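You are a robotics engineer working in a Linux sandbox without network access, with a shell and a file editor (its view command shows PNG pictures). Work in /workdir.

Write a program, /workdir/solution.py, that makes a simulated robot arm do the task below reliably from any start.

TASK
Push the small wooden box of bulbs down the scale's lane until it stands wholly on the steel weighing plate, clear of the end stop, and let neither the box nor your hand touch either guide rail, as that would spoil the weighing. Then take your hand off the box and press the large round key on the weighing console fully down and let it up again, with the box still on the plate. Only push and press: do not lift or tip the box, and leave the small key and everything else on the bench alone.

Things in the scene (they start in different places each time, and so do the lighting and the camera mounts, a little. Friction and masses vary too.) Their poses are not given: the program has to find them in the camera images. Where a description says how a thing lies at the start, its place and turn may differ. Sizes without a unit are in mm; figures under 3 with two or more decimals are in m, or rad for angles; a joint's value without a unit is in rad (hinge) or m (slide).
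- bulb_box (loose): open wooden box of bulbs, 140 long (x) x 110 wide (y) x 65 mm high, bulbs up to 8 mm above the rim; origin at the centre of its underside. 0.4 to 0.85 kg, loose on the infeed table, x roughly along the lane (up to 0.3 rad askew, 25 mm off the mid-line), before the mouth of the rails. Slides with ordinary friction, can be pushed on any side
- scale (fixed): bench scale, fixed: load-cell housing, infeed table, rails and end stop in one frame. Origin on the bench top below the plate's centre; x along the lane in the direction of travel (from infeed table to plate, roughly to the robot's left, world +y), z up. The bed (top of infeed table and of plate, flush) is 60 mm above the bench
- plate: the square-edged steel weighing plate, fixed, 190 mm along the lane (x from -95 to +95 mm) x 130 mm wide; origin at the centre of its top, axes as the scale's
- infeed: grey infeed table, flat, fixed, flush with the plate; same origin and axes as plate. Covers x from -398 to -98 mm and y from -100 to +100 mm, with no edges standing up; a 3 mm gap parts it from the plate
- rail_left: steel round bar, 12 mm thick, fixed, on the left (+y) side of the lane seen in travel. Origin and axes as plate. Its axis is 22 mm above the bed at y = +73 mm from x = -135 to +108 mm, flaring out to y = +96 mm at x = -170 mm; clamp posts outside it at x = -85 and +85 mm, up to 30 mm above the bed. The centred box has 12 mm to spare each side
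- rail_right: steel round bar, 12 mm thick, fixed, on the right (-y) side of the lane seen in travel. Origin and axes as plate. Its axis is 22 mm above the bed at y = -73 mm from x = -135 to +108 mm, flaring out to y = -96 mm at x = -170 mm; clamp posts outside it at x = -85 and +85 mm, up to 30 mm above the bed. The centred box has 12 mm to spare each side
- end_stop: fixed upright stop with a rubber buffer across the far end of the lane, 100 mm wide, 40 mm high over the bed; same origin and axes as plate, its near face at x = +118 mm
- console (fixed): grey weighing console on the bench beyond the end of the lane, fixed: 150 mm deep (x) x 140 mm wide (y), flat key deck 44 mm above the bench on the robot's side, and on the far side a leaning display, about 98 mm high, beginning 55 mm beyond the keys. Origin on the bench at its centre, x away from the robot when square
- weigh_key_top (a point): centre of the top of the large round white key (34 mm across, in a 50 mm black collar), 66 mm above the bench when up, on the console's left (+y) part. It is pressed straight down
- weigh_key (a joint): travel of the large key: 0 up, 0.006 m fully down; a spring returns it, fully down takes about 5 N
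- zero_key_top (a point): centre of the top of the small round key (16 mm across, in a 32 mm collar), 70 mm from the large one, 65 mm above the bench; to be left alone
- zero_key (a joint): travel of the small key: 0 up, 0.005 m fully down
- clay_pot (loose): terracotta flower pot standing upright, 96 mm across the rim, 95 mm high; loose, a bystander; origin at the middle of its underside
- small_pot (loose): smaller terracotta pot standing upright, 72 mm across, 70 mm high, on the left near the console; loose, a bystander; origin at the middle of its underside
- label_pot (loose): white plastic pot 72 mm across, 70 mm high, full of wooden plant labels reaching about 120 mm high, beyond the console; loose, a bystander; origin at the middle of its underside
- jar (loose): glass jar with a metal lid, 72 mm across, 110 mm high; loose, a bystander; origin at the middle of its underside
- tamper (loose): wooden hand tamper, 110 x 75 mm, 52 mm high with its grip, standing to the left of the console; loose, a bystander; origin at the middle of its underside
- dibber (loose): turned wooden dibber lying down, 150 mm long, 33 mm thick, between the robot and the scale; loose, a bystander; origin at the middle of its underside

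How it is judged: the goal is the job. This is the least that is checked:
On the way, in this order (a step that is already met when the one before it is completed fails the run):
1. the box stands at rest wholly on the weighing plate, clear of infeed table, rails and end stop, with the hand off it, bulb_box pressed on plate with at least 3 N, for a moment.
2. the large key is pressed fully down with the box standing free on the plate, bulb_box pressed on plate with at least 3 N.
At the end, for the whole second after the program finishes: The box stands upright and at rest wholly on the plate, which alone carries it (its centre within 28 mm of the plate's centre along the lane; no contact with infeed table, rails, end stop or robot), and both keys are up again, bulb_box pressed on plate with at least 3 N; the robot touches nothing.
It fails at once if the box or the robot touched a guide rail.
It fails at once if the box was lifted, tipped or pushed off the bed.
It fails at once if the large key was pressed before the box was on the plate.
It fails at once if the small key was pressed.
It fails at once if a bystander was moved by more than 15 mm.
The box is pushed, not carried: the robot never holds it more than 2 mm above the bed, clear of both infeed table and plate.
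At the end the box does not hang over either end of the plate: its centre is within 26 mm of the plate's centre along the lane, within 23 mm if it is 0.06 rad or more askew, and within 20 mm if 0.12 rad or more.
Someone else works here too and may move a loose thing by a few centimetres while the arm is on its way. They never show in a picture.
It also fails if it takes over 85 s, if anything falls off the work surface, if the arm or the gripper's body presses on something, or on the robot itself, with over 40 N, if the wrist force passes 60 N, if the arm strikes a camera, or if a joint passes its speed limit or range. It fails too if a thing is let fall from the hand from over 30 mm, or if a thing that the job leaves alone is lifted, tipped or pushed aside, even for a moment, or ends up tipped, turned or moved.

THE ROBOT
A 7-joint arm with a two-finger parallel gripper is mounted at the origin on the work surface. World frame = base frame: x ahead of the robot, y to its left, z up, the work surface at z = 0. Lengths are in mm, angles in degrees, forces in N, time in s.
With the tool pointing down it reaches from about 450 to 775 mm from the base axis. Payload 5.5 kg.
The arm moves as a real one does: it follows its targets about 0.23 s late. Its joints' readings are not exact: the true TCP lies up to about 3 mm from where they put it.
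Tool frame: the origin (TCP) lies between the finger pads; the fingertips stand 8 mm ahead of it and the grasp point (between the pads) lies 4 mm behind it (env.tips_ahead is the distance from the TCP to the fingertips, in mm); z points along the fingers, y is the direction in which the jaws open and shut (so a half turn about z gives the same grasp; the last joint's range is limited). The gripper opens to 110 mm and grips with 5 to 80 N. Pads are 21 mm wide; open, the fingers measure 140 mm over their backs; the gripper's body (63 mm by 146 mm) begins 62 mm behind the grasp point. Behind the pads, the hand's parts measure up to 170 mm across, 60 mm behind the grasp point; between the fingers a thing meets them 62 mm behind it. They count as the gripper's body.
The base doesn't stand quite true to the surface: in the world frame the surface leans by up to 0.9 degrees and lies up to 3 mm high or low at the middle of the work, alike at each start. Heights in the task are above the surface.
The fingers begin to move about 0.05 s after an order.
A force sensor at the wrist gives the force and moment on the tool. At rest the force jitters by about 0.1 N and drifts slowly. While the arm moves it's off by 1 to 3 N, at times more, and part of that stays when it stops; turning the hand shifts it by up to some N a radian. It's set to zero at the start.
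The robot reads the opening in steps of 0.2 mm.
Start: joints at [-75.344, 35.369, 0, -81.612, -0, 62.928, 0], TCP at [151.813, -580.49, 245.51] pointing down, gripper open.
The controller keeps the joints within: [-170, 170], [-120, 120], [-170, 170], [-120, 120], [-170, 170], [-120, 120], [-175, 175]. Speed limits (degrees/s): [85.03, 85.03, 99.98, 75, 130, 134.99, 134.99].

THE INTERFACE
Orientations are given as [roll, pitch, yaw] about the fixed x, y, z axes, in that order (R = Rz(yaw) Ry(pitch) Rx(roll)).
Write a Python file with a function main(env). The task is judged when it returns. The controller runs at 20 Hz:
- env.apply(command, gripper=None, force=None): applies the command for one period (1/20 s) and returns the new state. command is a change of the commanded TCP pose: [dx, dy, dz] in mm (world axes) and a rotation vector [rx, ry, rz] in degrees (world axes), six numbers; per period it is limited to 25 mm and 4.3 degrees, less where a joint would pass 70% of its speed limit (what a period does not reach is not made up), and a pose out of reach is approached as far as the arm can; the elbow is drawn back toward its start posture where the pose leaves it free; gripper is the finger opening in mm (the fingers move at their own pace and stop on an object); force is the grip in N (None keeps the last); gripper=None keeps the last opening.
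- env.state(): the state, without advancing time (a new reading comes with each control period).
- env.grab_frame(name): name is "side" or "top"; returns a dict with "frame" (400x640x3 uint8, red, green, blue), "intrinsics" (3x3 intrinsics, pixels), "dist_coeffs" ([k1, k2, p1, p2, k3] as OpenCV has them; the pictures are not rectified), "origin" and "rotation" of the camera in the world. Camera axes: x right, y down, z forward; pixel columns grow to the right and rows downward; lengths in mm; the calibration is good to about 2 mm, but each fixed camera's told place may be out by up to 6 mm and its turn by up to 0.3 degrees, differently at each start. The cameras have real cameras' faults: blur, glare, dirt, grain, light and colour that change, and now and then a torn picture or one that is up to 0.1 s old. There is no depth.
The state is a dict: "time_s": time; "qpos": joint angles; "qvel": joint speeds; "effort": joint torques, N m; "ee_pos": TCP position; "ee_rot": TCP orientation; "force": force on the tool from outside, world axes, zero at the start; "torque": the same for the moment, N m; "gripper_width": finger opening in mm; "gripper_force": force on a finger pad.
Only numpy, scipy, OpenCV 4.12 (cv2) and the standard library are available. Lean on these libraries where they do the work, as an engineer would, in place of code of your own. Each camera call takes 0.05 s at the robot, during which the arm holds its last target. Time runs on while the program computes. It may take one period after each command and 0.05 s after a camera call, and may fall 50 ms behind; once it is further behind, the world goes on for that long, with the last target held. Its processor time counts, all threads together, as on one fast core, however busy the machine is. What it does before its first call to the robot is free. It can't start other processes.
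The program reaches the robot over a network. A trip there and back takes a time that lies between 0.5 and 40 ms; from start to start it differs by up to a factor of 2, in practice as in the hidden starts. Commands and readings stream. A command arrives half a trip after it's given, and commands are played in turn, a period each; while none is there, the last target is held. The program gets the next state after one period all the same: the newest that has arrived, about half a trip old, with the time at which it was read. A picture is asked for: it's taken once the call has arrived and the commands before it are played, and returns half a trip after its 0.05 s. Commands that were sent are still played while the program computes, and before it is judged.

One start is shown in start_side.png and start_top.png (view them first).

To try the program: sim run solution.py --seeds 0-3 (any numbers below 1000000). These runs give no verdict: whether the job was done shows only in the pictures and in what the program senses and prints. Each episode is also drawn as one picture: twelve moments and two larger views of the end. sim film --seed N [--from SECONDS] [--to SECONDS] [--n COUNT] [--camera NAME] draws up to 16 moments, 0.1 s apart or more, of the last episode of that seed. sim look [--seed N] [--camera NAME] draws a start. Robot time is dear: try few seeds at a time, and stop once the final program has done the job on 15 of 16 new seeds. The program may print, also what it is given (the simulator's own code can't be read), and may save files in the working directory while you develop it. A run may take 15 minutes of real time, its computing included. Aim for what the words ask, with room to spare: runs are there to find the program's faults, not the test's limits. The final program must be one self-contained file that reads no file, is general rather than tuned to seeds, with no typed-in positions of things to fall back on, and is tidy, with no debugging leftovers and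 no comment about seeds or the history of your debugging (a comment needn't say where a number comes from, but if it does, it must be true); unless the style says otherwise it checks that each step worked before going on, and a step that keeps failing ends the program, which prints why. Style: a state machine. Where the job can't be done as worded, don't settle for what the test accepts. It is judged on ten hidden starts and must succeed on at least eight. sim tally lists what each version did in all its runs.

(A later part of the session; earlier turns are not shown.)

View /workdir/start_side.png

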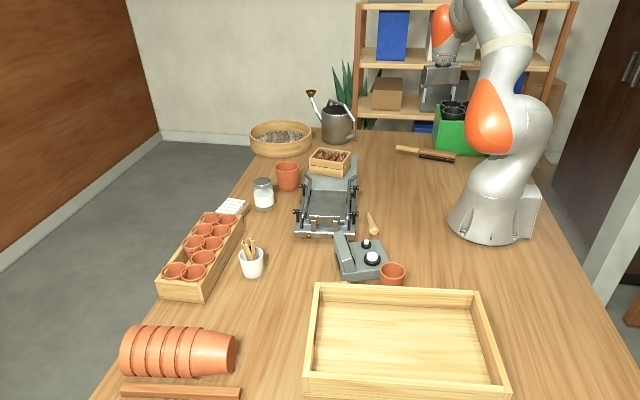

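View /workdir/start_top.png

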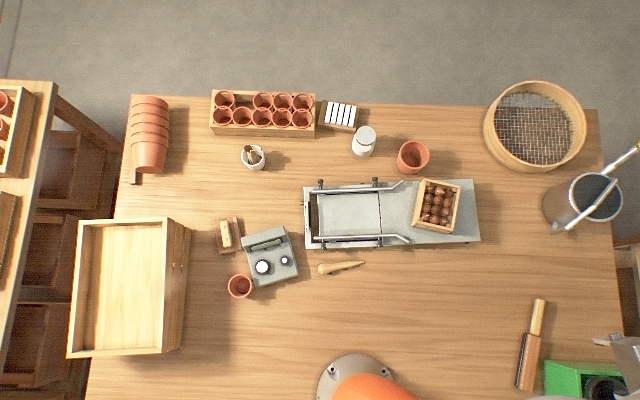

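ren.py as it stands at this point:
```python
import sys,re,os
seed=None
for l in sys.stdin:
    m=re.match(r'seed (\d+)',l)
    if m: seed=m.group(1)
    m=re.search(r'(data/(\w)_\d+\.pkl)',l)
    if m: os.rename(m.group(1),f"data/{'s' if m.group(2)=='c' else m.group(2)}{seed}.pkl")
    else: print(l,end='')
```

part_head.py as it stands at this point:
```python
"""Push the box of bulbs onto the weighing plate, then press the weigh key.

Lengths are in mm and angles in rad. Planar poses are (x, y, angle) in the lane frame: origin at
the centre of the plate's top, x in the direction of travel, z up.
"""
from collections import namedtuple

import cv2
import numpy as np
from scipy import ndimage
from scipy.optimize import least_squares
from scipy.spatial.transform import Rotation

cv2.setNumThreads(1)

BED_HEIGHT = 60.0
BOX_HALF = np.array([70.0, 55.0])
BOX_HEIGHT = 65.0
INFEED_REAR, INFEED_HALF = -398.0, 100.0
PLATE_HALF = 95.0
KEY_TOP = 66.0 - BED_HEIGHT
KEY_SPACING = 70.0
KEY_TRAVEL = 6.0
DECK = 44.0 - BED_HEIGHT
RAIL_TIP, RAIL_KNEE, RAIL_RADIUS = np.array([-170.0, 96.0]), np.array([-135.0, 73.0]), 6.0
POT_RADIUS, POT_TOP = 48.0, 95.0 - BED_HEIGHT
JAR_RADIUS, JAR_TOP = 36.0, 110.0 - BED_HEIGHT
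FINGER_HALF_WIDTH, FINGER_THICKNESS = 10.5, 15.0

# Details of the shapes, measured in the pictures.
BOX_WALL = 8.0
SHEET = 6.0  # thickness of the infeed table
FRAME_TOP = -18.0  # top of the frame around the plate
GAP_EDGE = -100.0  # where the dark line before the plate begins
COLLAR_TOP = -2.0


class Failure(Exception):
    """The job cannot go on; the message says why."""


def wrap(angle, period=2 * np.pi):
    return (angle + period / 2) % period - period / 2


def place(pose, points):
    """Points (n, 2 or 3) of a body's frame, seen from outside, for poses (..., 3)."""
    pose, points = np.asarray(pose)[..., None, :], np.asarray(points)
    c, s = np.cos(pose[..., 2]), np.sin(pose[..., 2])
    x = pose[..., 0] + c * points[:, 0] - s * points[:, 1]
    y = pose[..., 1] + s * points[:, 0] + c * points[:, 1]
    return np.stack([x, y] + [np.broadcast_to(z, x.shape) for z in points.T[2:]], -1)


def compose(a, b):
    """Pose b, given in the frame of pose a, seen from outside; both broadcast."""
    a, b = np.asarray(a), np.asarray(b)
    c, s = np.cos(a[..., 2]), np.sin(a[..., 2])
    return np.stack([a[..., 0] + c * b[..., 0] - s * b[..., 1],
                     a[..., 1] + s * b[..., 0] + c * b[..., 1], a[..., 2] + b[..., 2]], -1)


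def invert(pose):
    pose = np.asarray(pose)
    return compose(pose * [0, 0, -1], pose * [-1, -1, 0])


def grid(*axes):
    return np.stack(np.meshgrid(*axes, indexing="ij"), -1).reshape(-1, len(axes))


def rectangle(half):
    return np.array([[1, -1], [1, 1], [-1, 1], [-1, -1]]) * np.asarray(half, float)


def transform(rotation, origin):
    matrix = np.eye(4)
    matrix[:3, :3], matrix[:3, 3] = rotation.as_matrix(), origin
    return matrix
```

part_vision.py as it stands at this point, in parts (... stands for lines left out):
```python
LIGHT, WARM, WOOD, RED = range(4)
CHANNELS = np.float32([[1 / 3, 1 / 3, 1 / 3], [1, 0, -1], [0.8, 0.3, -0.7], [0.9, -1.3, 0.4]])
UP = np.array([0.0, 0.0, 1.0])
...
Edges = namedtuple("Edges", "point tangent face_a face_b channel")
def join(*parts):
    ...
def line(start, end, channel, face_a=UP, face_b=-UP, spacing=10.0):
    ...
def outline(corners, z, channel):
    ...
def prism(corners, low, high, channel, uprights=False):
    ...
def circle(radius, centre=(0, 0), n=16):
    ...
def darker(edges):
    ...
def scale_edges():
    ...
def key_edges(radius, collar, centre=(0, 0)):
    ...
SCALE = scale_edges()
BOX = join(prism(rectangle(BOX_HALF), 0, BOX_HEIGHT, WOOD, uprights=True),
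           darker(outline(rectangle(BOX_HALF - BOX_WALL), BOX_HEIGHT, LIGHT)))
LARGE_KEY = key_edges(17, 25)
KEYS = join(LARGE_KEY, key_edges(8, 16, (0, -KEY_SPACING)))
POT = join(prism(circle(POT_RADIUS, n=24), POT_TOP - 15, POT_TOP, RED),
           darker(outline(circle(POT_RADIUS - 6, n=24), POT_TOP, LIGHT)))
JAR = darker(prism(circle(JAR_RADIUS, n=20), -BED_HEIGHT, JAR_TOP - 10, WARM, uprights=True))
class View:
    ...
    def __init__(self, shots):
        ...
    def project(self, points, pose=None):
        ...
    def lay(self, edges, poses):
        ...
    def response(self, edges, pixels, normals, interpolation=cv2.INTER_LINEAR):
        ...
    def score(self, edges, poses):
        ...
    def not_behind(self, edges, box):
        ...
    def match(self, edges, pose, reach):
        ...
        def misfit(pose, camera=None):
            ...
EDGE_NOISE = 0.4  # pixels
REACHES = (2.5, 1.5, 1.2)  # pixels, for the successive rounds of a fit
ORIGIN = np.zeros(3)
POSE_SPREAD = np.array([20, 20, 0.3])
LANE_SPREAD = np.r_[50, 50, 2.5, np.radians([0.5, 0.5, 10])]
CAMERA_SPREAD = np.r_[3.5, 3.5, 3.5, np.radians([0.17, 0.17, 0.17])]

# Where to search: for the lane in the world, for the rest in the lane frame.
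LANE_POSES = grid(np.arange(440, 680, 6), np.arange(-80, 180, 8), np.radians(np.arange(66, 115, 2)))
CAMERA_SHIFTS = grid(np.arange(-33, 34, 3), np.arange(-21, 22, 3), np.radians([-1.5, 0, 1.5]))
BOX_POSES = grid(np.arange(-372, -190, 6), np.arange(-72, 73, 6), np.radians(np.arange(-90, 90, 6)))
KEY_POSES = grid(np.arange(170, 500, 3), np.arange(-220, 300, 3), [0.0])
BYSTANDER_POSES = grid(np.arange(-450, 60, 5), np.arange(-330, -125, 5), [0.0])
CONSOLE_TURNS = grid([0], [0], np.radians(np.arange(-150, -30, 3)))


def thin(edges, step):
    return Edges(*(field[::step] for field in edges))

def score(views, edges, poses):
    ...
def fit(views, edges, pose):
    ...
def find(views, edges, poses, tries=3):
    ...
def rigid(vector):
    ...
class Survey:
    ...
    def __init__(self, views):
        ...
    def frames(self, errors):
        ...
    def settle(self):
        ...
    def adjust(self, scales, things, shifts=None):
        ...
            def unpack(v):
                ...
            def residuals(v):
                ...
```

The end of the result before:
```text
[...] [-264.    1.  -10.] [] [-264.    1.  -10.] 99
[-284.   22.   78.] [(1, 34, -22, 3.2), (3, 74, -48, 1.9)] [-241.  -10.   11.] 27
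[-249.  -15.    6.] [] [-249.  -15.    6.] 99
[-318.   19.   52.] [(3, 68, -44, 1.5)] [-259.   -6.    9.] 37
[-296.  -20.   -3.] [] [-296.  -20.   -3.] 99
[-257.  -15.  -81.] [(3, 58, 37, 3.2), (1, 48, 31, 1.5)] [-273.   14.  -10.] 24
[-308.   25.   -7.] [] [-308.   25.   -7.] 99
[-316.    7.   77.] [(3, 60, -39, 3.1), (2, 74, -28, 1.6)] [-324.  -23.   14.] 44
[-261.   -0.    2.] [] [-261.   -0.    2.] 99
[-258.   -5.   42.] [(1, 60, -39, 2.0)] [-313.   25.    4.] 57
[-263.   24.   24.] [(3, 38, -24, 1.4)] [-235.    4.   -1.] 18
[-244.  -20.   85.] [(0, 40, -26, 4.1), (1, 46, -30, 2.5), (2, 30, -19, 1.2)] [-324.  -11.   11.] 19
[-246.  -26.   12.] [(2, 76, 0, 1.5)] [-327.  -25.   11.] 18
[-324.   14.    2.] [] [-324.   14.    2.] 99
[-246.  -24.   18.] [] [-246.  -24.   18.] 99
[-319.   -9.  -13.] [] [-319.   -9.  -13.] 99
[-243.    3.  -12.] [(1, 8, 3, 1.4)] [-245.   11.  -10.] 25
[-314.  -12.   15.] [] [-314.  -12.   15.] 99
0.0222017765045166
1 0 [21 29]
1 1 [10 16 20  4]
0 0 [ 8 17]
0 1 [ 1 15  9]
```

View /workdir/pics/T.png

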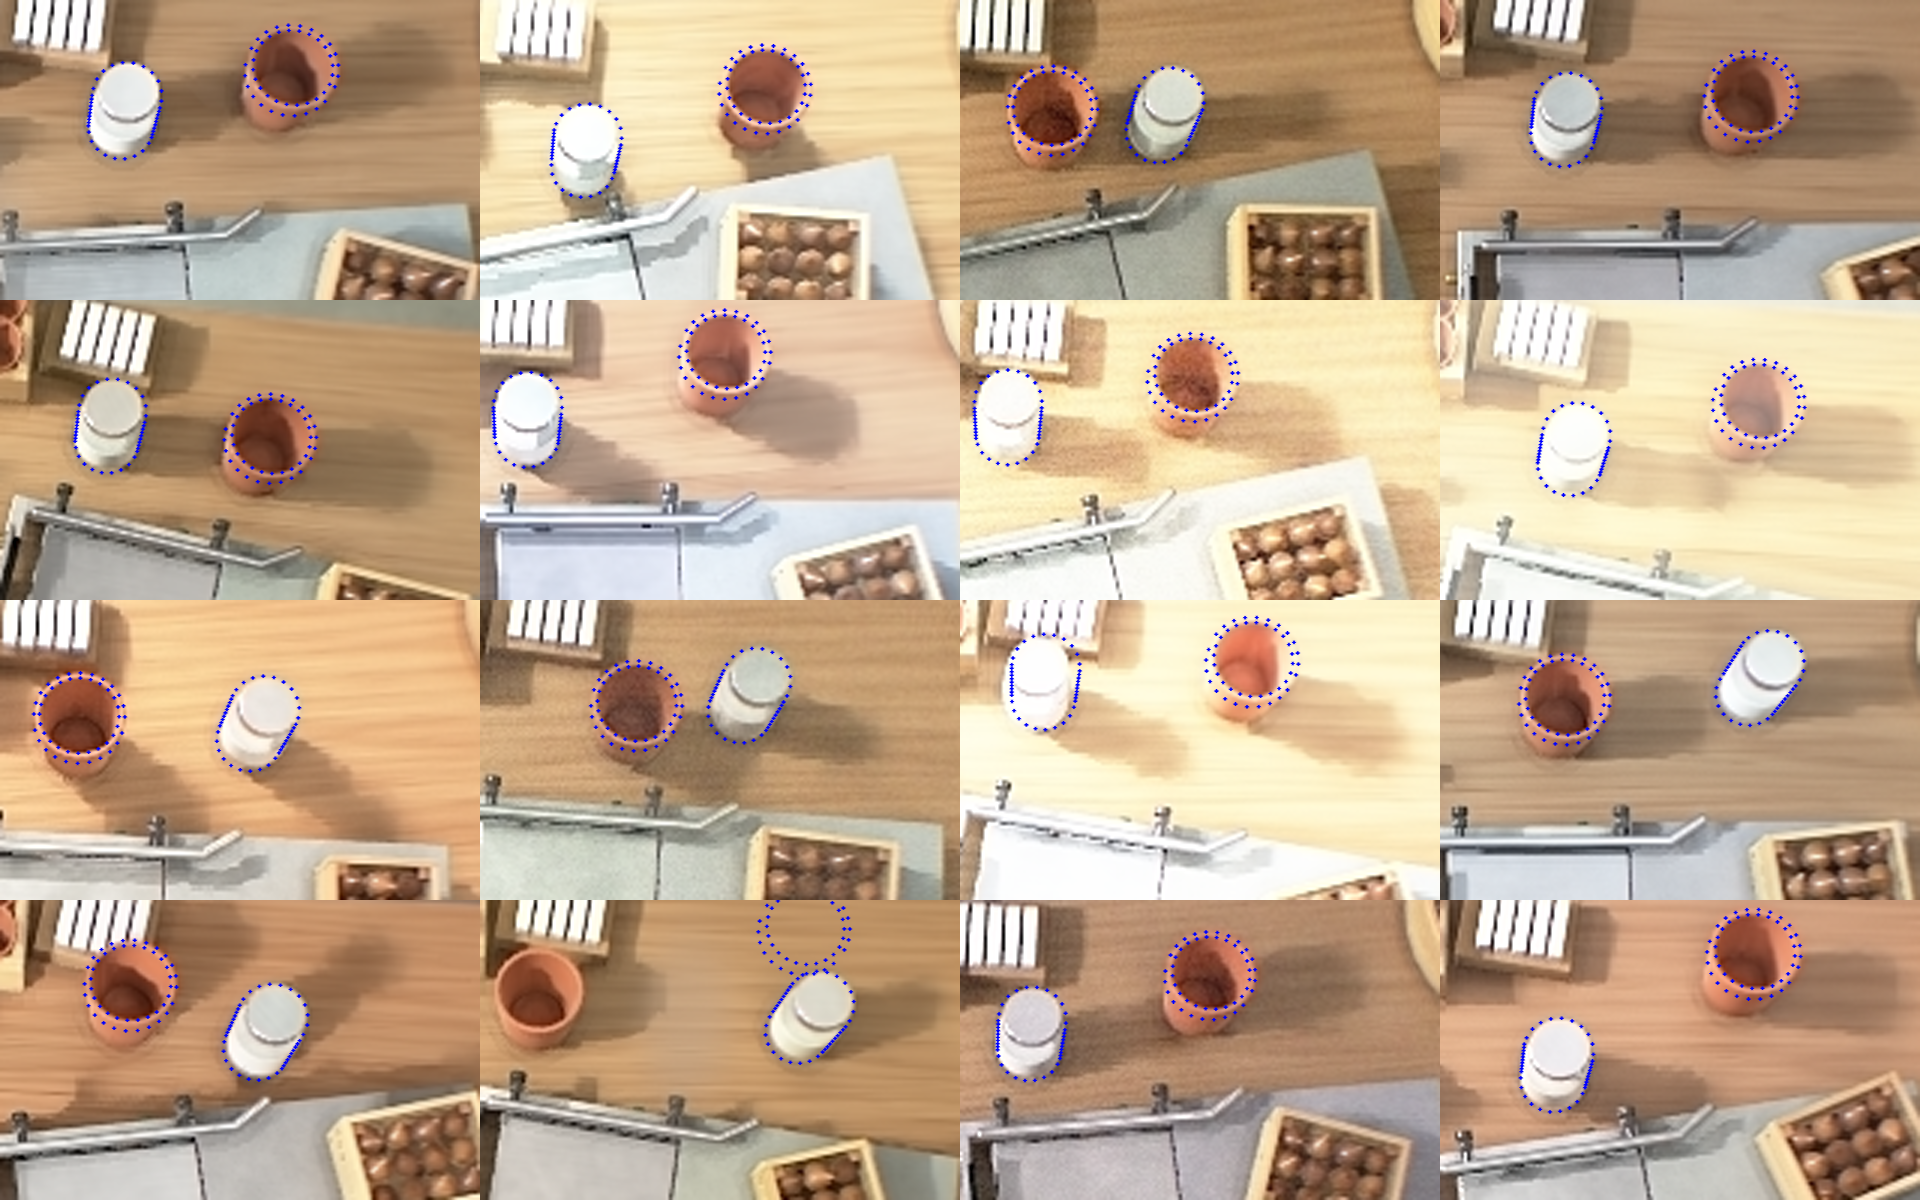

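```bash
cd /workdir; sed -i 's/np.arange(-450, 60, 5)/np.arange(-450, 150, 5)/' part_vision.py
cat > part_ctrl.py <<'E'


# ---------------------------------------------------------------------------------------------
# The arm.

PERIOD = 0.05
TRAVEL_SPEED, LOWER_SPEED, PUSH_SPEED = 300.0, 90.0, 55.0
TURN_RADIUS = 230.0  # a turn of the hand takes as long as an arc of this radius
TRAVEL_HEIGHT = 100.0  # of the fingertips over the bed: above the bulbs and all bystanders
PUSH_HEIGHT = 37.0  # above the rails, below the box's rim
HAND_ANGLES = np.radians([-72.0, 205.0])  # what the last joint allows over the infeed
REACH = 775.0


class Arm:
    """Moves the downward hand in the lane frame.

    A hand pose is (x, y, angle, height of the fingertips); the jaws open across `angle`.
    """

    def __init__(self, env, lane):
        self.env, self.lane = env, lane
        self.offset, self.offset_variance = np.zeros(2), np.eye(2) * 4.0 ** 2
        self.state = env.state()
        self.opening = self.state["gripper_width"]
        self.tare = np.zeros(3)
        self.pose = np.zeros(4)
        self.adopt_measured()

    def measured(self):
        x, y, z, _ = np.linalg.solve(self.lane, np.r_[self.state["ee_pos"], 1])
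        ahead = self.lane[:3, :3].T @ self.measured_rotation().as_matrix()[:, 0]
        angle = self.pose[2] + wrap(np.arctan2(ahead[1], ahead[0]) - self.pose[2])
        return np.r_[[x, y] - self.offset, angle, z - self.env.tips_ahead]

    def measured_rotation(self):
        return Rotation.from_euler("xyz", self.state["ee_rot"], degrees=True)

    def adopt_measured(self):
        self.pose = self.measured()
        self.position, self.rotation = np.array(self.state["ee_pos"]), self.measured_rotation()

    def force(self):
        return np.asarray(self.state["force"]) - self.tare

    def command(self, pose):
        x, y = pose[:2] + self.offset
        position = (self.lane @ [x, y, pose[3] + self.env.tips_ahead, 1])[:3]
        rotation = (Rotation.from_matrix(self.lane[:3, :3])
                    * Rotation.from_euler("xyz", [np.pi, 0, pose[2]]))
        turn = (rotation * self.rotation.inv()).as_rotvec(degrees=True)
        self.state = self.env.apply(np.r_[position - self.position, turn], gripper=self.opening)
        self.pose, self.position, self.rotation = np.array(pose), position, rotation

    def follow(self, waypoints, speed, force_limit=25.0):
        """Go through the waypoints; returns False if a force stopped the hand on the way."""
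        path = np.vstack([self.pose, waypoints])
        steps = np.diff(path, axis=0)
        lengths = np.maximum(np.linalg.norm(steps[:, [0, 1, 3]], axis=1),
                             np.abs(steps[:, 2]) * TURN_RADIUS * speed / TRAVEL_SPEED)
        along = np.r_[0, np.cumsum(lengths)]
        cruise = np.ones(int(along[-1] / speed / PERIOD) + 1)
        progress = np.cumsum(np.convolve(cruise, np.ones(4)))
        for s in progress * along[-1] / progress[-1]:
            self.command(np.array([np.interp(s, along, column) for column in path.T]))
            if np.linalg.norm(self.force()) > force_limit:
                self.command(self.measured())
                return False
        return True

    def settle(self, speed=5.0):
        """Hold the target until the hand is slower than `speed`."""
        for i in range(30):
            before = self.measured()
            self.command(self.pose)
            moved = np.linalg.norm((self.measured() - before) * [1, 1, 70, 1])
            if i >= 3 and moved < speed * PERIOD:
                return

    def travel(self, *waypoints):
        """Move through free space, making up what the controller's speed limits cut off."""
        goal = np.array(waypoints[-1])
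        for _ in range(4):
            if not self.follow(waypoints, TRAVEL_SPEED):
                raise Failure("the hand ran into something")
            self.settle()
            if np.linalg.norm((self.measured() - goal) * [1, 1, 70, 1]) < 1.5:
                self.tare = np.array(self.state["force"])
                return
            self.settle(1.0)
            self.adopt_measured()
            waypoints = [goal]
        raise Failure("the hand cannot reach its goal")

    def learn_offset(self, angle, shortfall):
        """Kalman update from a push towards `angle` that left the box `shortfall` short."""
        direction = np.array([np.cos(angle), np.sin(angle)])
        spread = self.offset_variance @ direction
        gain = spread / (direction @ spread + 2.0 ** 2)
        self.offset += gain * shortfall
        self.pose[:2] -= gain * shortfall
        self.offset_variance -= np.outer(gain, spread)


# ---------------------------------------------------------------------------------------------
# The job, as a state machine: each state does one step, checks it and returns the next state.

TIME_LIMIT = 82.0
SEEN = 0.3  # least score of a thing that counts as found
NEARBY = grid(np.arange(-15, 16, 3), np.arange(-12, 13, 3), np.radians(np.arange(-9, 10, 3)))
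PLATE_TOLERANCE = 10.0


class Job:
    def __init__(self, env):
        self.planner = Planner()
        self.env = env
        self.setbacks = Counter()
        self.touched = None

    def run(self):
        state = self.survey
        try:
            while state:
                if self.env.state()["time_s"] > TIME_LIMIT:
                    raise Failure("out of time")
                state = state()
        except Failure as failure:
            print(f"Stopped in {state.__name__}: {failure}")
        else:
            print("Done: the box is on the plate and the weigh key has been pressed.")

    def setback(self, why, allowed=3):
        print(f"Setback: {why}")
        self.setbacks[why] += 1
        if self.setbacks[why] > allowed:
            raise Failure(f"{why}, again and again")

    def take_views(self, count):
        return [View([self.env.grab_frame(name) for _ in range(count)]) for name in ("top", "side")]

    def look(self, count):
        views = self.take_views(count)
        for view, camera in zip(views, self.scene.cameras):
            view.pose = camera
        return views

    def track(self, expected, count=2):
        """The box's pose near where it is expected, or None; the arm may block the top camera."""
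        top, side = views = self.look(count)
        pose, _ = find(views, BOX, expected + NEARBY, 1)
        if score([top], BOX, pose)[0] < SEEN:
            views = [side]
            pose, _ = find(views, BOX, expected + NEARBY, 1)
        return pose if score(views, BOX, pose)[0] > SEEN else None

    def box_is_in_place(self):
        seen = self.track(self.box, 1)
        return seen is not None and np.all(np.abs(seen - self.box) < [6, 5, 0.07])

    def extra_risk(self, face, path):
        """What a nudge costs for coming near the pot or the jar, or the end of the arm's reach."""
        fingers = place(path, finger_points(face))
        risk = 0
        for centre, radius in self.bystanders:
            gap = np.minimum(np.linalg.norm(fingers - centre, axis=-1).min(-1) - FINGER_THICKNESS,
                             box_gap(path, [centre])[:, 0]) - radius
            risk = risk + squared(22 - gap, 6)
        hand = fingers[:, 2:].mean(1) @ self.scene.lane[:2, :2].T + self.scene.lane[:2, 3]
        return np.maximum.accumulate(risk + squared(np.linalg.norm(hand, axis=1) - REACH, 10))

    def withdraw(self, box_x):
        """Back off the box, rise, and wait behind it, where both cameras see it."""
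        x, y, angle = compose(self.arm.pose[:3], [-8, 0, 0])
        self.arm.follow([[x, y, angle, self.arm.pose[3]]], LOWER_SPEED)
        self.arm.travel([x, y, angle, TRAVEL_HEIGHT + 10],
                        [max(box_x - 140, -440), 20, angle, TRAVEL_HEIGHT + 10])

    def survey(self):
        self.scene = Survey(self.take_views(4))
        for name, value in self.scene.scores.items():
            if value < SEEN:
                self.setback(f"cannot find the {name}")
                return self.survey
        self.arm = Arm(self.env, self.scene.lane)
        self.arm.opening = FINGER_SPAN[0] - 2 * FINGER_THICKNESS
        self.arm.travel([-440, 20, 0, self.arm.pose[3]])
        self.box = self.scene.box
        return self.locate

    def locate(self):
        views = self.look(3)
        box, seen = find(views, BOX, self.box + NEARBY, 1)
        if seen < 0.85 * self.scene.scores["box"]:
            box, seen = find(views, BOX, BOX_POSES)
        if seen < SEEN:
            self.setback("cannot find the box")
            return self.locate
        if self.touched is not None:
            self.calibrate(box)
        self.box = np.r_[box[:2], wrap(box[2], np.pi)]
        self.bystanders = []
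        for edges, radius in ((POT, POT_RADIUS), (JAR, JAR_RADIUS)):
            pose, seen = find(views, edges, BYSTANDER_POSES, 1)
            if seen > SEEN:
                self.bystanders.append((pose[:2], radius))
        return self.plan

    def calibrate(self, box):
        """The pushed face lies where the fingers left it, which ties the arm to the cameras."""
        hand, self.touched = self.touched, None
        ahead, _, skew = compose(invert(hand), box)
        shortfall = BOX_HALF[self.face % 2] + FINGER_HALF_WIDTH - ahead
        if abs(shortfall) < 14 and abs(wrap(skew + self.face * np.pi / 2, np.pi)) < 0.05:
            self.arm.learn_offset(hand[2], shortfall)

    def plan(self):
        self.face, self.path, cost = self.planner.choose(self.box, self.extra_risk)
        if feed_cost(self.box) < 1:
            self.face, self.path = 0, None
        elif cost >= HOPELESS:
            raise Failure("no safe way to line the box up with the lane")
        return self.approach

    def approach(self):
        """Bring the fingers down beside the face, making sure that the box has not been moved."""
        arm = self.arm
        x, y, angle = compose(compose(self.box, grip_on(self.face)), [-STANDOFF, 0, 0])
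        turn = -self.box[2] if self.path is None else self.path[-1, 2] - self.box[2]
        angle = min(angle + np.pi * np.arange(-2, 3), key=lambda a: abs(a - arm.pose[2]) + 100 * (
            max(0, HAND_ANGLES[0] - min(a, a + turn)) + max(0, max(a, a + turn) - HAND_ANGLES[1])))
        self.flip = angle - self.box[2] - grip_on(self.face)[2]
        arm.opening = FINGER_SPAN[self.face % 2] - 2 * FINGER_THICKNESS
        arm.travel([x, y, angle, TRAVEL_HEIGHT])
        if not self.box_is_in_place():
            self.setback("the box has been moved")
        elif not arm.follow([[x, y, angle, PUSH_HEIGHT]], LOWER_SPEED, force_limit=5.0):
            self.setback("the fingers landed on something")
        elif not self.box_is_in_place():
            self.setback("the box has been moved")
        else:
            return self.feed if self.path is None else self.nudge
        arm.travel([x, y, angle, TRAVEL_HEIGHT + 10], [-440, 20, angle, TRAVEL_HEIGHT + 10])
        return self.locate

    def push(self, hands):
        """Take the hand through planar poses whose angle is the direction it pushes in."""
        waypoints = np.c_[hands + [0, 0, self.flip], np.full(len(hands), PUSH_HEIGHT)]
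        free = self.arm.follow(waypoints, PUSH_SPEED, force_limit=20.0)
        self.arm.settle(8.0)
        self.hand = self.arm.pose[:3] - [0, 0, self.flip]
        return free

    def withdraw(self):
        """Back off the box, rise, and wait behind it, where both cameras see it."""
        x, y, angle = compose(self.hand, [-10, 0, self.flip])
        self.arm.follow([[x, y, angle, PUSH_HEIGHT]], LOWER_SPEED)
        self.arm.travel([x, y, angle, TRAVEL_HEIGHT + 10],
                        [max(self.box[0] - 140, -440), 20, angle, TRAVEL_HEIGHT + 10])

    def nudge(self):
        if not self.push(compose(self.path, grip_on(self.face))):
            self.setback("the box is stuck", 1)
        self.box = self.path[-1]
        self.touched = self.hand if len(self.path) > 5 else None
        self.withdraw()
        return self.locate

    def feed(self):
        """One stroke up the lane, steered by the latest look."""
        stroke = 28 if self.box[0] < -150 else 44
        path = steer(self.box, stroke // 4)
        path = path[:max(1, np.searchsorted(path[:, 0], 2))]
        ...
E
python3 - <<'E'
s=open('/workdir/part_ctrl.py').read()
a=s.index('    def withdraw(self, box_x)');b=s.index('    def survey(self)')
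s=s[:a]+s[b:]
s=s.replace('''            return self.feed if self.path is None else self.nudge
''','''            self.grip = grip_on(self.face)
            return self.feed if self.path is None else self.nudge
''').replace("compose(self.path, grip_on(self.face))","compose(self.path, self.grip)")
s=s[:s.index('    def feed(self)')]+'''    def feed(self):
        """One stroke up the lane, steered by the last look, and then a new look."""
        steps = min(7 if self.box[0] < -150 else 12, max(1, round(-self.box[0] / 4)))
        path = np.vstack([self.box, steer(self.box, steps)])
        if clearance(path).min() < min(4.0, clearance(self.box) - 0.5):
            self.setback("the box is heading for a rail", 2)
            self.withdraw()
            return self.locate
        if not self.push(compose(path, self.grip)):
            self.setback("the box is stuck", 1)
        expected = compose(self.hand, invert(self.grip))
        seen = self.track(expected)
        if seen is None:
            self.setback("lost sight of the box", 2)
            self.box = expected
            self.withdraw()
            return self.locate
        self.box = np.r_[seen[:2], self.hand[2]]
        self.grip = compose(invert(self.box), self.hand)
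        return self.feed if self.box[0] < -4 else self.release

    def release(self):
        """Take the hand off and check that the box stands on the plate, clear of the rails."""
        self.withdraw()
        box = self.track(self.box, 3)
        if box is None:
            self.setback("lost sight of the box", 2)
            return self.locate
        self.touched, self.box = self.hand, box
        self.calibrate(box)
        if box[0] < -PLATE_TOLERANCE:
            self.setback("the box is short of the plate", 2)
            self.path = None
            return self.approach
        if box[0] > 2 * PLATE_TOLERANCE or clearance(box) < 1:
            raise Failure("the box does not stand free on the plate")
        return self.reach_key

    def reach_key(self):
        x, y, angle = self.scene.key
        angle = angle + np.pi
        self.arm.opening = 1.0
        self.arm.travel([x, y, angle, TRAVEL_HEIGHT + 10], [x, y, angle, KEY_TOP + 16])
        return self.press

    def press(self):
        arm = self.arm
        above = arm.pose.copy()
        while arm.force()[2] < 12 and arm.pose[3] > KEY_TOP - KEY_TRAVEL - 12:
            arm.command(arm.pose - [0, 0, 0, 0.4 if arm.force()[2] < 1 else 0.2])
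        arm.settle(0.5)
        arm.follow([above], 20.0)
        arm.travel(above + [0, 0, 0, 50])
        return None


def main(env):
    Job(env).run()
'''
open('/workdir/part_ctrl.py','w').write(s)
s=open('/workdir/part_head.py').read().replace('import namedtuple','import Counter, namedtuple');open('/workdir/part_head.py','w').write(s)
E
cat > part_dev.py <<'E'


import pickle as _pk, time as _tm
class _Env:
    def __init__(s,e): s.e=e; s.log=[]; s.frames=[]; s.tips_ahead=e.tips_ahead; s.job=None
    def state(s): return s.e.state()
    def apply(s,*a,**k):
        st=s.e.apply(*a,**k); s.log.append((st,s.job.arm.pose.copy(),s.cur)); return st
    def grab_frame(s,n):
        f=s.e.grab_frame(n); s.frames.append((len(s.log),n,f)); return f
def _f(p): return None if p is None else (np.asarray(p)[:3]*[1,1,57.3]).round(1).tolist()
def main(env):
    E=_Env(env); J=Job(E); E.job=J; looks=[]
    def wrapstate(name):
        fn=getattr(J,name)
        def g():
            E.cur=name; n0=len(E.log); prev=getattr(J,'box',None)
            r=fn()
            F=max([np.linalg.norm(np.array(l[0]['force'])) for l in E.log[n0:]] or [0])
            x=''
            if name=='plan': x='feed %.2f'%feed_cost(J.box) if J.path is None else 'face %d len %d -> %s minclr %.0f'%(J.face,2*len(J.path)-2,_f(J.path[-1]),clearance(J.path).min())
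            if name=='survey': x=str({k:round(float(v),2) for k,v in J.scene.scores.items()})+' key %s'%_f(J.scene.key)
            if name=='feed': x='grip %s clr %.1f raw %s'%(_f(J.grip),clearance(J.box),looks[-1][3])
            if name in('locate','release'): x='off %s clr %.1f'%(J.arm.offset.round(1),clearance(J.box))
            if name=='approach': x='q7 %.0f chk %s'%(J.arm.state['qpos'][6],[l[3] for l in looks[-2:]])
            print('%5.1f %-9s F%4.1f box %s %s'%(env.state()['time_s'],name,F,_f(getattr(J,'box',None)),x))
            return r
        g.__name__=name; setattr(J,name,g)
    for n in 'survey locate plan approach nudge feed release reach_key press let_up verify'.split():
        if hasattr(J,n): wrapstate(n)
    tr=J.track
    def track(exp,*a,**k):
        n0=len(E.frames); p=tr(exp,*a,**k); looks.append((n0,len(E.frames),np.array(exp),_f(p),p,E.cur)); return p
    J.track=track
    try: J.run()
    finally:
        for n in('top','side'): E.grab_frame(n)
        name='data/r_%d.pkl'%int(_tm.time()*1e6+env.state()['time_s']*1e3)
        _pk.dump(dict(log=E.log,frames=E.frames,looks=looks,lane=J.scene.lane,cams=J.scene.cameras,key=J.scene.key,offset=J.arm.offset),open(name,'wb')); print(name)
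E
cat > build.sh <<'E'
cat part_head.py part_vision.py part_plan.py part_ctrl.py > solution.py; cat solution.py part_dev.py > dev.py
E
sh build.sh; time sim run dev.py --seeds 3-4 | python3 ren.py
```

```text
seed 3: ran (43.2 s, 0.93 s of it while the program computed)
  peaks (forces smoothed over 0.04 s; joint_speed as a share of its limit): {'wrist_N': 30.22, 'joint_speed': 0.62}
  printed:
      3.1 survey    F 4.4 box [-318.4, 8.0, -73.5] {'scale': 0.74, 'box': 0.85, 'keys': 0.68} key [391.7, 17.1, -78.5]
      3.6 locate    F 0.0 box [-318.4, 8.0, -73.5] off [0. 0.] clr 86.2
      3.6 plan      F 0.0 box [-318.4, 8.0, -73.5] face 1 len 60 -> [-259.6, 5.6, -34.9] minclr 56
      5.8 approach  F 3.0 box [-318.4, 8.0, -73.5] q7 39 chk [[-318.4, 8.0, -73.5], [-318.4, 8.1, -73.6]]
     10.0 nudge     F 4.0 box [-259.6, 5.6, -34.9] 
     10.4 locate    F 0.0 box [-260.8, 8.2, -34.5] off [-0.7 -1. ] clr 57.9
     10.4 plan      F 0.0 box [-260.8, 8.2, -34.5] face 3 len 40 -> [-295.1, -11.7, -8.8] minclr 58
     12.9 approach  F 3.1 box [-260.8, 8.2, -34.5] q7 12 chk [[-260.9, 8.1, -34.3], [-260.9, 8.0, -34.6]]
     16.7 nudge     F 3.9 box [-295.1, -11.7, -8.8] 
     17.2 locate    F 0.0 box [-291.8, -11.2, -8.4] off [-0.3 -1.6] clr 57.8
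     17.2 plan      F 0.0 box [-291.8, -11.2, -8.4] feed 0.00
     20.2 approach  F 1.9 box [-291.8, -11.2, -8.4] q7 58 chk [[-291.9, -11.2, -8.3], [-291.9, -11.3, -8.2]]
     21.7 feed      F 3.7 box [-264.4, -7.0, -0.3] grip [-80.2, -0.5, 0.0] clr 35.7 raw [-264.4, -7.0, 0.0]
     23.0 feed      F 3.8 box [-237.1, -1.7, 0.8] grip [-80.0, -0.5, 0.0] clr 25.7 raw [-237.1, -1.7, 1.5]
     24.3 feed      F 4.3 box [-209.2, -0.4, 0.2] grip [-80.0, -0.5, 0.0] clr 12.3 raw [-209.2, -0.4, 0.7]
     25.6 feed      F 4.4 box [-181.4, 0.0, 0.0] grip [-79.7, -0.6, 0.0] clr 11.9 raw [-181.4, 0.0, 0.7]
     26.9 feed      F 4.5 box [-153.5, -0.0, -0.0] grip [-79.7, -0.6, 0.0] clr 12.0 raw [-153.5, -0.0, 0.7]
     28.2 feed      F 4.1 box [-125.5, 0.0, 0.0] grip [-79.6, -0.6, 0.0] clr 12.0 raw [-125.5, 0.0, 0.8]
     29.8 feed      F 4.3 box [-77.6, 0.0, -0.0] grip [-79.6, -0.6, 0.0] clr 12.0 raw [-77.6, 0.0, 0.7]
     31.5 feed      F 4.4 box [-29.6, -0.0, -0.0] grip [-79.6, -0.6, 0.0] clr 12.0 raw [-29.6, -0.0, 0.5]
     32.8 feed      F 4.3 box [-1.5, -0.0, 0.0] grip [-79.6, -0.6, 0.0] clr 12.0 raw [-1.5, -0.0, 0.4]
     34.7 release   F 3.5 box [-1.4, -0.2, 0.5] off [ 0.3 -1.8] clr 11.2
     37.5 reach_key F 5.0 box [-1.4, -0.2, 0.5] 
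    Stopped in press: the hand ran into something
seed 4: stopped at 45.51 s: the program stopped with an error, or used up its computing time (45.51 s, 1.19 s of it while the program computed)
  peaks (forces smoothed over 0.04 s; joint_speed as a share of its limit): {'wrist_N': 32.16, 'joint_speed': 0.41}
  printed:
    Traceback (most recent call last):
      File "/workdir/dev.py", line 851, in main
        _pk.dump(dict(log=E.log,frames=E.frames,looks=looks,lane=J.scene.lane,cams=J.scene.cameras,key=J.scene.key,offset=J.arm.offset),open(name,'wb')); print(name)
        ~~~~~~~~^^^^^^^^^^^^^^^^^^^^^^^^^^^^^^^^^^^^^^^^^^^^^^^^^^^^^^^^^^^^^^^^^^^^^^^^^^^^^^^^^^^^^^^^^^^^^^^^^^^^^^^^^^^^^^^^^^^^^^^^^^^^^^^^^^^^^^^^
    OSError: [Errno 27] File too large
      3.3 survey    F 2.6 box [-272.8, -25.4, -0.5] {'scale': 0.72, 'box': 0.75, 'keys': 0.77} key [315.5, 98.9, -98.8]
      3.8 locate    F 0.0 box [-272.9, -25.3, -0.5] off [0. 0.] clr 30.6
      3.8 plan      F 0.0 box [-272.9, -25.3, -0.5] face 2 len 36 -> [-308.1, -17.9, -0.5] minclr 31
    Setback: the box has been moved
      8.6 approach  F 3.7 box [-272.9, -25.3, -0.5] q7 60 chk [[-273.6, -26.4, -0.1], [-274.2, -31.7, 2.2]]
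      9.2 locate    F 0.0 box [-272.9, -25.4, -0.5] off [0. 0.] clr 30.6
      9.2 plan      F 0.0 box [-272.9, -25.4, -0.5] face 2 len 36 -> [-308.1, -17.9, -0.5] minclr 31
    Setback: the box has been moved
     13.9 approach  F 3.4 box [-272.9, -25.4, -0.5] q7 60 chk [[-273.3, -26.2, -0.1], None]
     14.4 locate    F 0.0 box [-272.9, -25.4, -0.5] off [0. 0.] clr 30.6
     14.4 plan      F 0.0 box [-272.9, -25.4, -0.5] face 2 len 36 -> [-308.1, -17.9, -0.5] minclr 31
     17.2 approach  F 2.3 box [-272.9, -25.4, -0.5] q7 87 chk [[-273.4, -26.0, -0.3], [-274.3, -26.3, -0.1]]
     20.7 nudge     F 4.0 box [-308.1, -17.9, -0.5] 
     21.3 locate    F 0.0 box [-307.0, -19.2, 0.0] off [-0.9  0. ] clr 64.4
     21.3 plan      F 0.0 box [-307.0, -19.2, 0.0] feed 0.00
     23.3 approach  F 3.0 box [-307.0, -19.2, 0.0] q7 65 chk [[-306.9, -19.2, 0.1], [-306.9, -19.2, 0.0]]
     24.9 feed      F 2.3 box [-278.6, -11.0, 4.9] grip [-82.0, -0.6, 0.0] clr 43.7 raw [-278.6, -11.0, 5.2]
     26.2 feed      F 2.3 box [-252.0, -3.9, 1.9] grip [-81.5, -0.8, 0.0] clr 32.5 raw [-252.0, -3.9, 2.4]
     27.6 feed      F 2.3 box [-224.2, -0.7, 0.4] grip [-81.4, -0.8, 0.0] clr 19.2 raw [-224.2, -0.7, 0.8]
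     28.9 feed      F 1.9 box [-196.1, -0.1, 0.1] grip [-81.6, -0.9, 0.0] clr 11.9 raw [-196.1, -0.1, 0.6]
     30.2 feed      F 2.5 box [-168.2, -0.0, 0.0] grip [-81.4, -0.9, 0.0] clr 12.0 raw [-168.2, -0.0, 0.6]
     31.5 feed      F 2.3 box [-140.3, 0.0, 0.0] grip [-81.3, -0.9, 0.0] clr 12.0 raw [-140.3, 0.0, 0.5]
     33.2 feed      F 2.3 box [-92.4, 0.1, -0.0] grip [-81.3, -1.0, 0.0] clr 11.9 raw [-92.4, 0.1, 0.5]
     34.9 feed      F 2.4 box [-44.5, -0.1, -0.0] grip [-81.1, -0.8, 0.0] clr 11.9 raw [-44.5, -0.1, 0.5]
     36.5 feed      F 2.6 box [-0.9, -0.2, 0.0] grip [-80.8, -0.6, 0.0] clr 11.8 raw [-0.9, -0.2, 0.8]
     38.4 release   F 3.4 box [-0.6, -0.2, 0.6] off [-1.1 -0. ] clr 11.0
     41.0 reach_key F 3.3 box [-0.6, -0.2, 0.6] 
    Stopped in press: the hand ran into something
seed 3 drawn, picture: /workdir/pics/film_19_3.png
seed 4 drawn, picture: /workdir/pics/film_19_4.png
2 run

real	1m54.135s
user	0m0.078s
sys	0m0.031s
```

```bash
cd /workdir; rm -f data/r_*; cat > pr.py <<'E'
import pickle,sys,numpy as np
d=pickle.load(open(f'data/r{sys.argv[1]}.pkl','rb'))
Li=np.linalg.inv(d['lane'])
for st,p,c in d['log']:
    if c in sys.argv[2:]: print(round(st['time_s'],2),c,'cmd %.2f'%p[3],'z %.2f'%((Li@np.r_[st['ee_pos'],1])[2]-8),np.round(st['force'],1))
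E
python3 pr.py 3 press; ulimit -f; ls -la data/r3.pkl; sim film --seed 4 --from 5 --to 21 --n 12 --camera side
```

View /workdir/pics/film_19_3.png

```text
37.56 press cmd 22.00 z 22.20 [-0.1  0.   0. ]
37.61 press cmd 21.60 z 22.12 [-0.3 -0.1  0. ]
37.66 press cmd 21.20 z 21.97 [-0.1 -0.2  0.2]
37.71 press cmd 20.80 z 21.75 [-0.3 -0.1  0.1]
37.76 press cmd 20.40 z 21.50 [-0.1 -0.1  0. ]
37.81 press cmd 20.00 z 21.20 [-0.3 -0.   0.2]
37.86 press cmd 19.60 z 20.92 [-0.5 -0.2  0.1]
37.91 press cmd 19.20 z 20.56 [-0.2  0.1 -0.1]
37.96 press cmd 18.80 z 20.15 [-0.1 -0.  -0.2]
38.01 press cmd 18.40 z 19.79 [-0.3 -0.1  0. ]
38.06 press cmd 18.00 z 19.42 [-0.4 -0.   0.1]
38.11 press cmd 17.60 z 19.01 [-0.4 -0.  -0.2]
38.16 press cmd 17.20 z 18.60 [-0.4 -0.  -0. ]
38.21 press cmd 16.80 z 18.23 [-0.1 -0.2  0. ]
38.26 press cmd 16.40 z 17.81 [-0.5 -0.3  0.1]
38.31 press cmd 16.00 z 17.41 [-0.4  0.1  0.1]
38.36 press cmd 15.60 z 17.01 [-0.5 -0.1  0.1]
38.41 press cmd 15.20 z 16.62 [-0.5  0.1  0. ]
38.46 press cmd 14.80 z 16.20 [-0.4  0.   0. ]
38.51 press cmd 14.40 z 15.85 [-0.2 -0.4  0.1]
38.56 press cmd 14.00 z 15.42 [-0.1 -0.4  0.3]
38.61 press cmd 13.60 z 15.02 [-0.3 -0.4  0. ]
38.66 press cmd 13.20 z 14.64 [-0.2 -0.3  0.1]
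38.71 press cmd 12.80 z 14.26 [-0.2 -0.2 -0.1]
38.76 press cmd 12.40 z 13.82 [-0.3 -0.1  0. ]
38.81 press cmd 12.00 z 13.42 [-0.4 -0.2 -0.1]
38.86 press cmd 11.60 z 13.01 [-0.4 -0.2 -0. ]
38.91 press cmd 11.20 z 12.63 [-0.7 -0.2  0.1]
38.96 press cmd 10.80 z 12.20 [-0.6  0.2  0.1]
39.01 press cmd 10.40 z 11.81 [-0.5 -0.2  0. ]
39.06 press cmd 10.00 z 11.43 [-0.2  0.   0.2]
39.11 press cmd 9.60 z 11.01 [-0.3  0.1  0.2]
39.16 press cmd 9.20 z 10.64 [-0.3 -0.2  0.2]
39.21 press cmd 8.80 z 10.25 [-0.2  0.   0.3]
39.26 press cmd 8.40 z 9.82 [-0.   0.1  0.2]
39.31 press cmd 8.00 z 9.42 [-0.3 -0.   0. ]
39.36 press cmd 7.60 z 9.03 [-0.2  0.1  0.1]
39.41 press cmd 7.20 z 8.64 [-0.3  0.2  0.1]
39.46 press cmd 6.80 z 8.21 [-0.3  0.1  0. ]
39.51 press cmd 6.40 z 7.80 [-0.2  0.   0.1]
39.56 press cmd 6.00 z 7.42 [-0.3  0.1  0. ]
39.61 press cmd 5.60 z 7.01 [-0.4  0.1  0.2]
39.66 press cmd 5.20 z 6.60 [-0.4  0.1  0. ]
39.71 press cmd 4.80 z 6.26 [-0.9 -0.3  1.6]
39.76 press cmd 4.40 z 5.86 [-0.9 -0.3  2. ]
39.81 press cmd 4.20 z 5.48 [-1.2 -0.3  2. ]
39.86 press cmd 4.00 z 5.14 [-1.  -0.3  2.1]
39.91 press cmd 3.80 z 4.79 [-1.1 -0.2  2.3]
39.96 press cmd 3.60 z 4.55 [-1.1 -0.4  2.5]
40.01 press cmd 3.40 z 4.29 [-1.1 -0.4  2.8]
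40.06 press cmd 3.20 z 4.08 [-1.2 -0.4  2.7]
40.11 press cmd 3.00 z 3.85 [-1.  -0.4  2.9]
40.16 press cmd 2.80 z 3.61 [-1.3 -0.6  3. ]
40.21 press cmd 2.60 z 3.42 [-1.3 -0.5  3.2]
40.26 press cmd 2.40 z 3.23 [-1.2 -0.2  3.2]
40.31 press cmd 2.20 z 3.00 [-1.3 -0.5  3.3]
40.36 press cmd 2.00 z 2.83 [-1.4 -0.5  3.4]
40.41 press cmd 1.80 z 2.63 [-1.4 -0.4  3.6]
40.46 press cmd 1.60 z 2.39 [-1.3 -0.6  3.7]
40.51 press cmd 1.40 z 2.23 [-1.4 -0.7  3.9]
40.56 press cmd 1.20 z 2.05 [-1.6 -0.7  3.9]
40.61 press cmd 1.00 z 1.83 [-1.8 -0.7  3.9]
40.66 press cmd 0.80 z 1.63 [-1.4 -0.6  4.2]
40.71 press cmd 0.60 z 1.44 [-1.7 -0.6  4.2]
40.76 press cmd 0.40 z 1.24 [-1.8 -0.6  4.4]
40.81 press cmd 0.20 z 1.06 [-1.7 -0.4  4.5]
40.86 press cmd 0.00 z 0.84 [-1.7 -0.4  4.8]
40.91 press cmd -0.20 z 0.67 [-1.7 -0.4  4.9]
40.96 press cmd -0.40 z 0.47 [-1.7 -0.5  4.9]
41.01 press cmd -0.60 z 0.30 [-2.8 -1.2  9.9]
41.06 press cmd -0.80 z 0.24 [-3.9 -2.  13.7]
41.11 press cmd -1.00 z 0.12 [-4.9 -2.7 17.6]
41.16 press cmd -1.00 z 0.10 [-5.7 -3.4 21. ]
41.21 press cmd -1.00 z -0.00 [-6.5 -3.9 23.5]
41.26 press cmd -1.00 z -0.03 [-7.1 -4.4 25.3]
41.31 press cmd -1.00 z -0.05 [-7.4 -4.6 26.7]
41.36 press cmd -1.00 z -0.09 [-7.6 -4.9 27.5]
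41.41 press cmd -1.00 z -0.07 [-7.8 -4.9 28.1]
41.46 press cmd -1.00 z -0.09 [-8.  -5.  28.6]
41.51 press cmd -1.00 z -0.08 [-8.1 -5.1 28.8]
41.56 press cmd -1.00 z -0.10 [-8.1 -5.1 28.9]
41.61 press cmd -0.75 z -0.12 [-8.  -5.1 28.5]
41.66 press cmd -0.10 z -0.05 [-7.8 -5.  26.5]
41.71 press cmd 3.50 z 0.16 [-6.2 -4.2 17.1]
unlimited
-rw-r--r-- 1 agent agent 63436260 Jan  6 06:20 data/r3.pkl
picture: /workdir/pics/part_0_4.png
```

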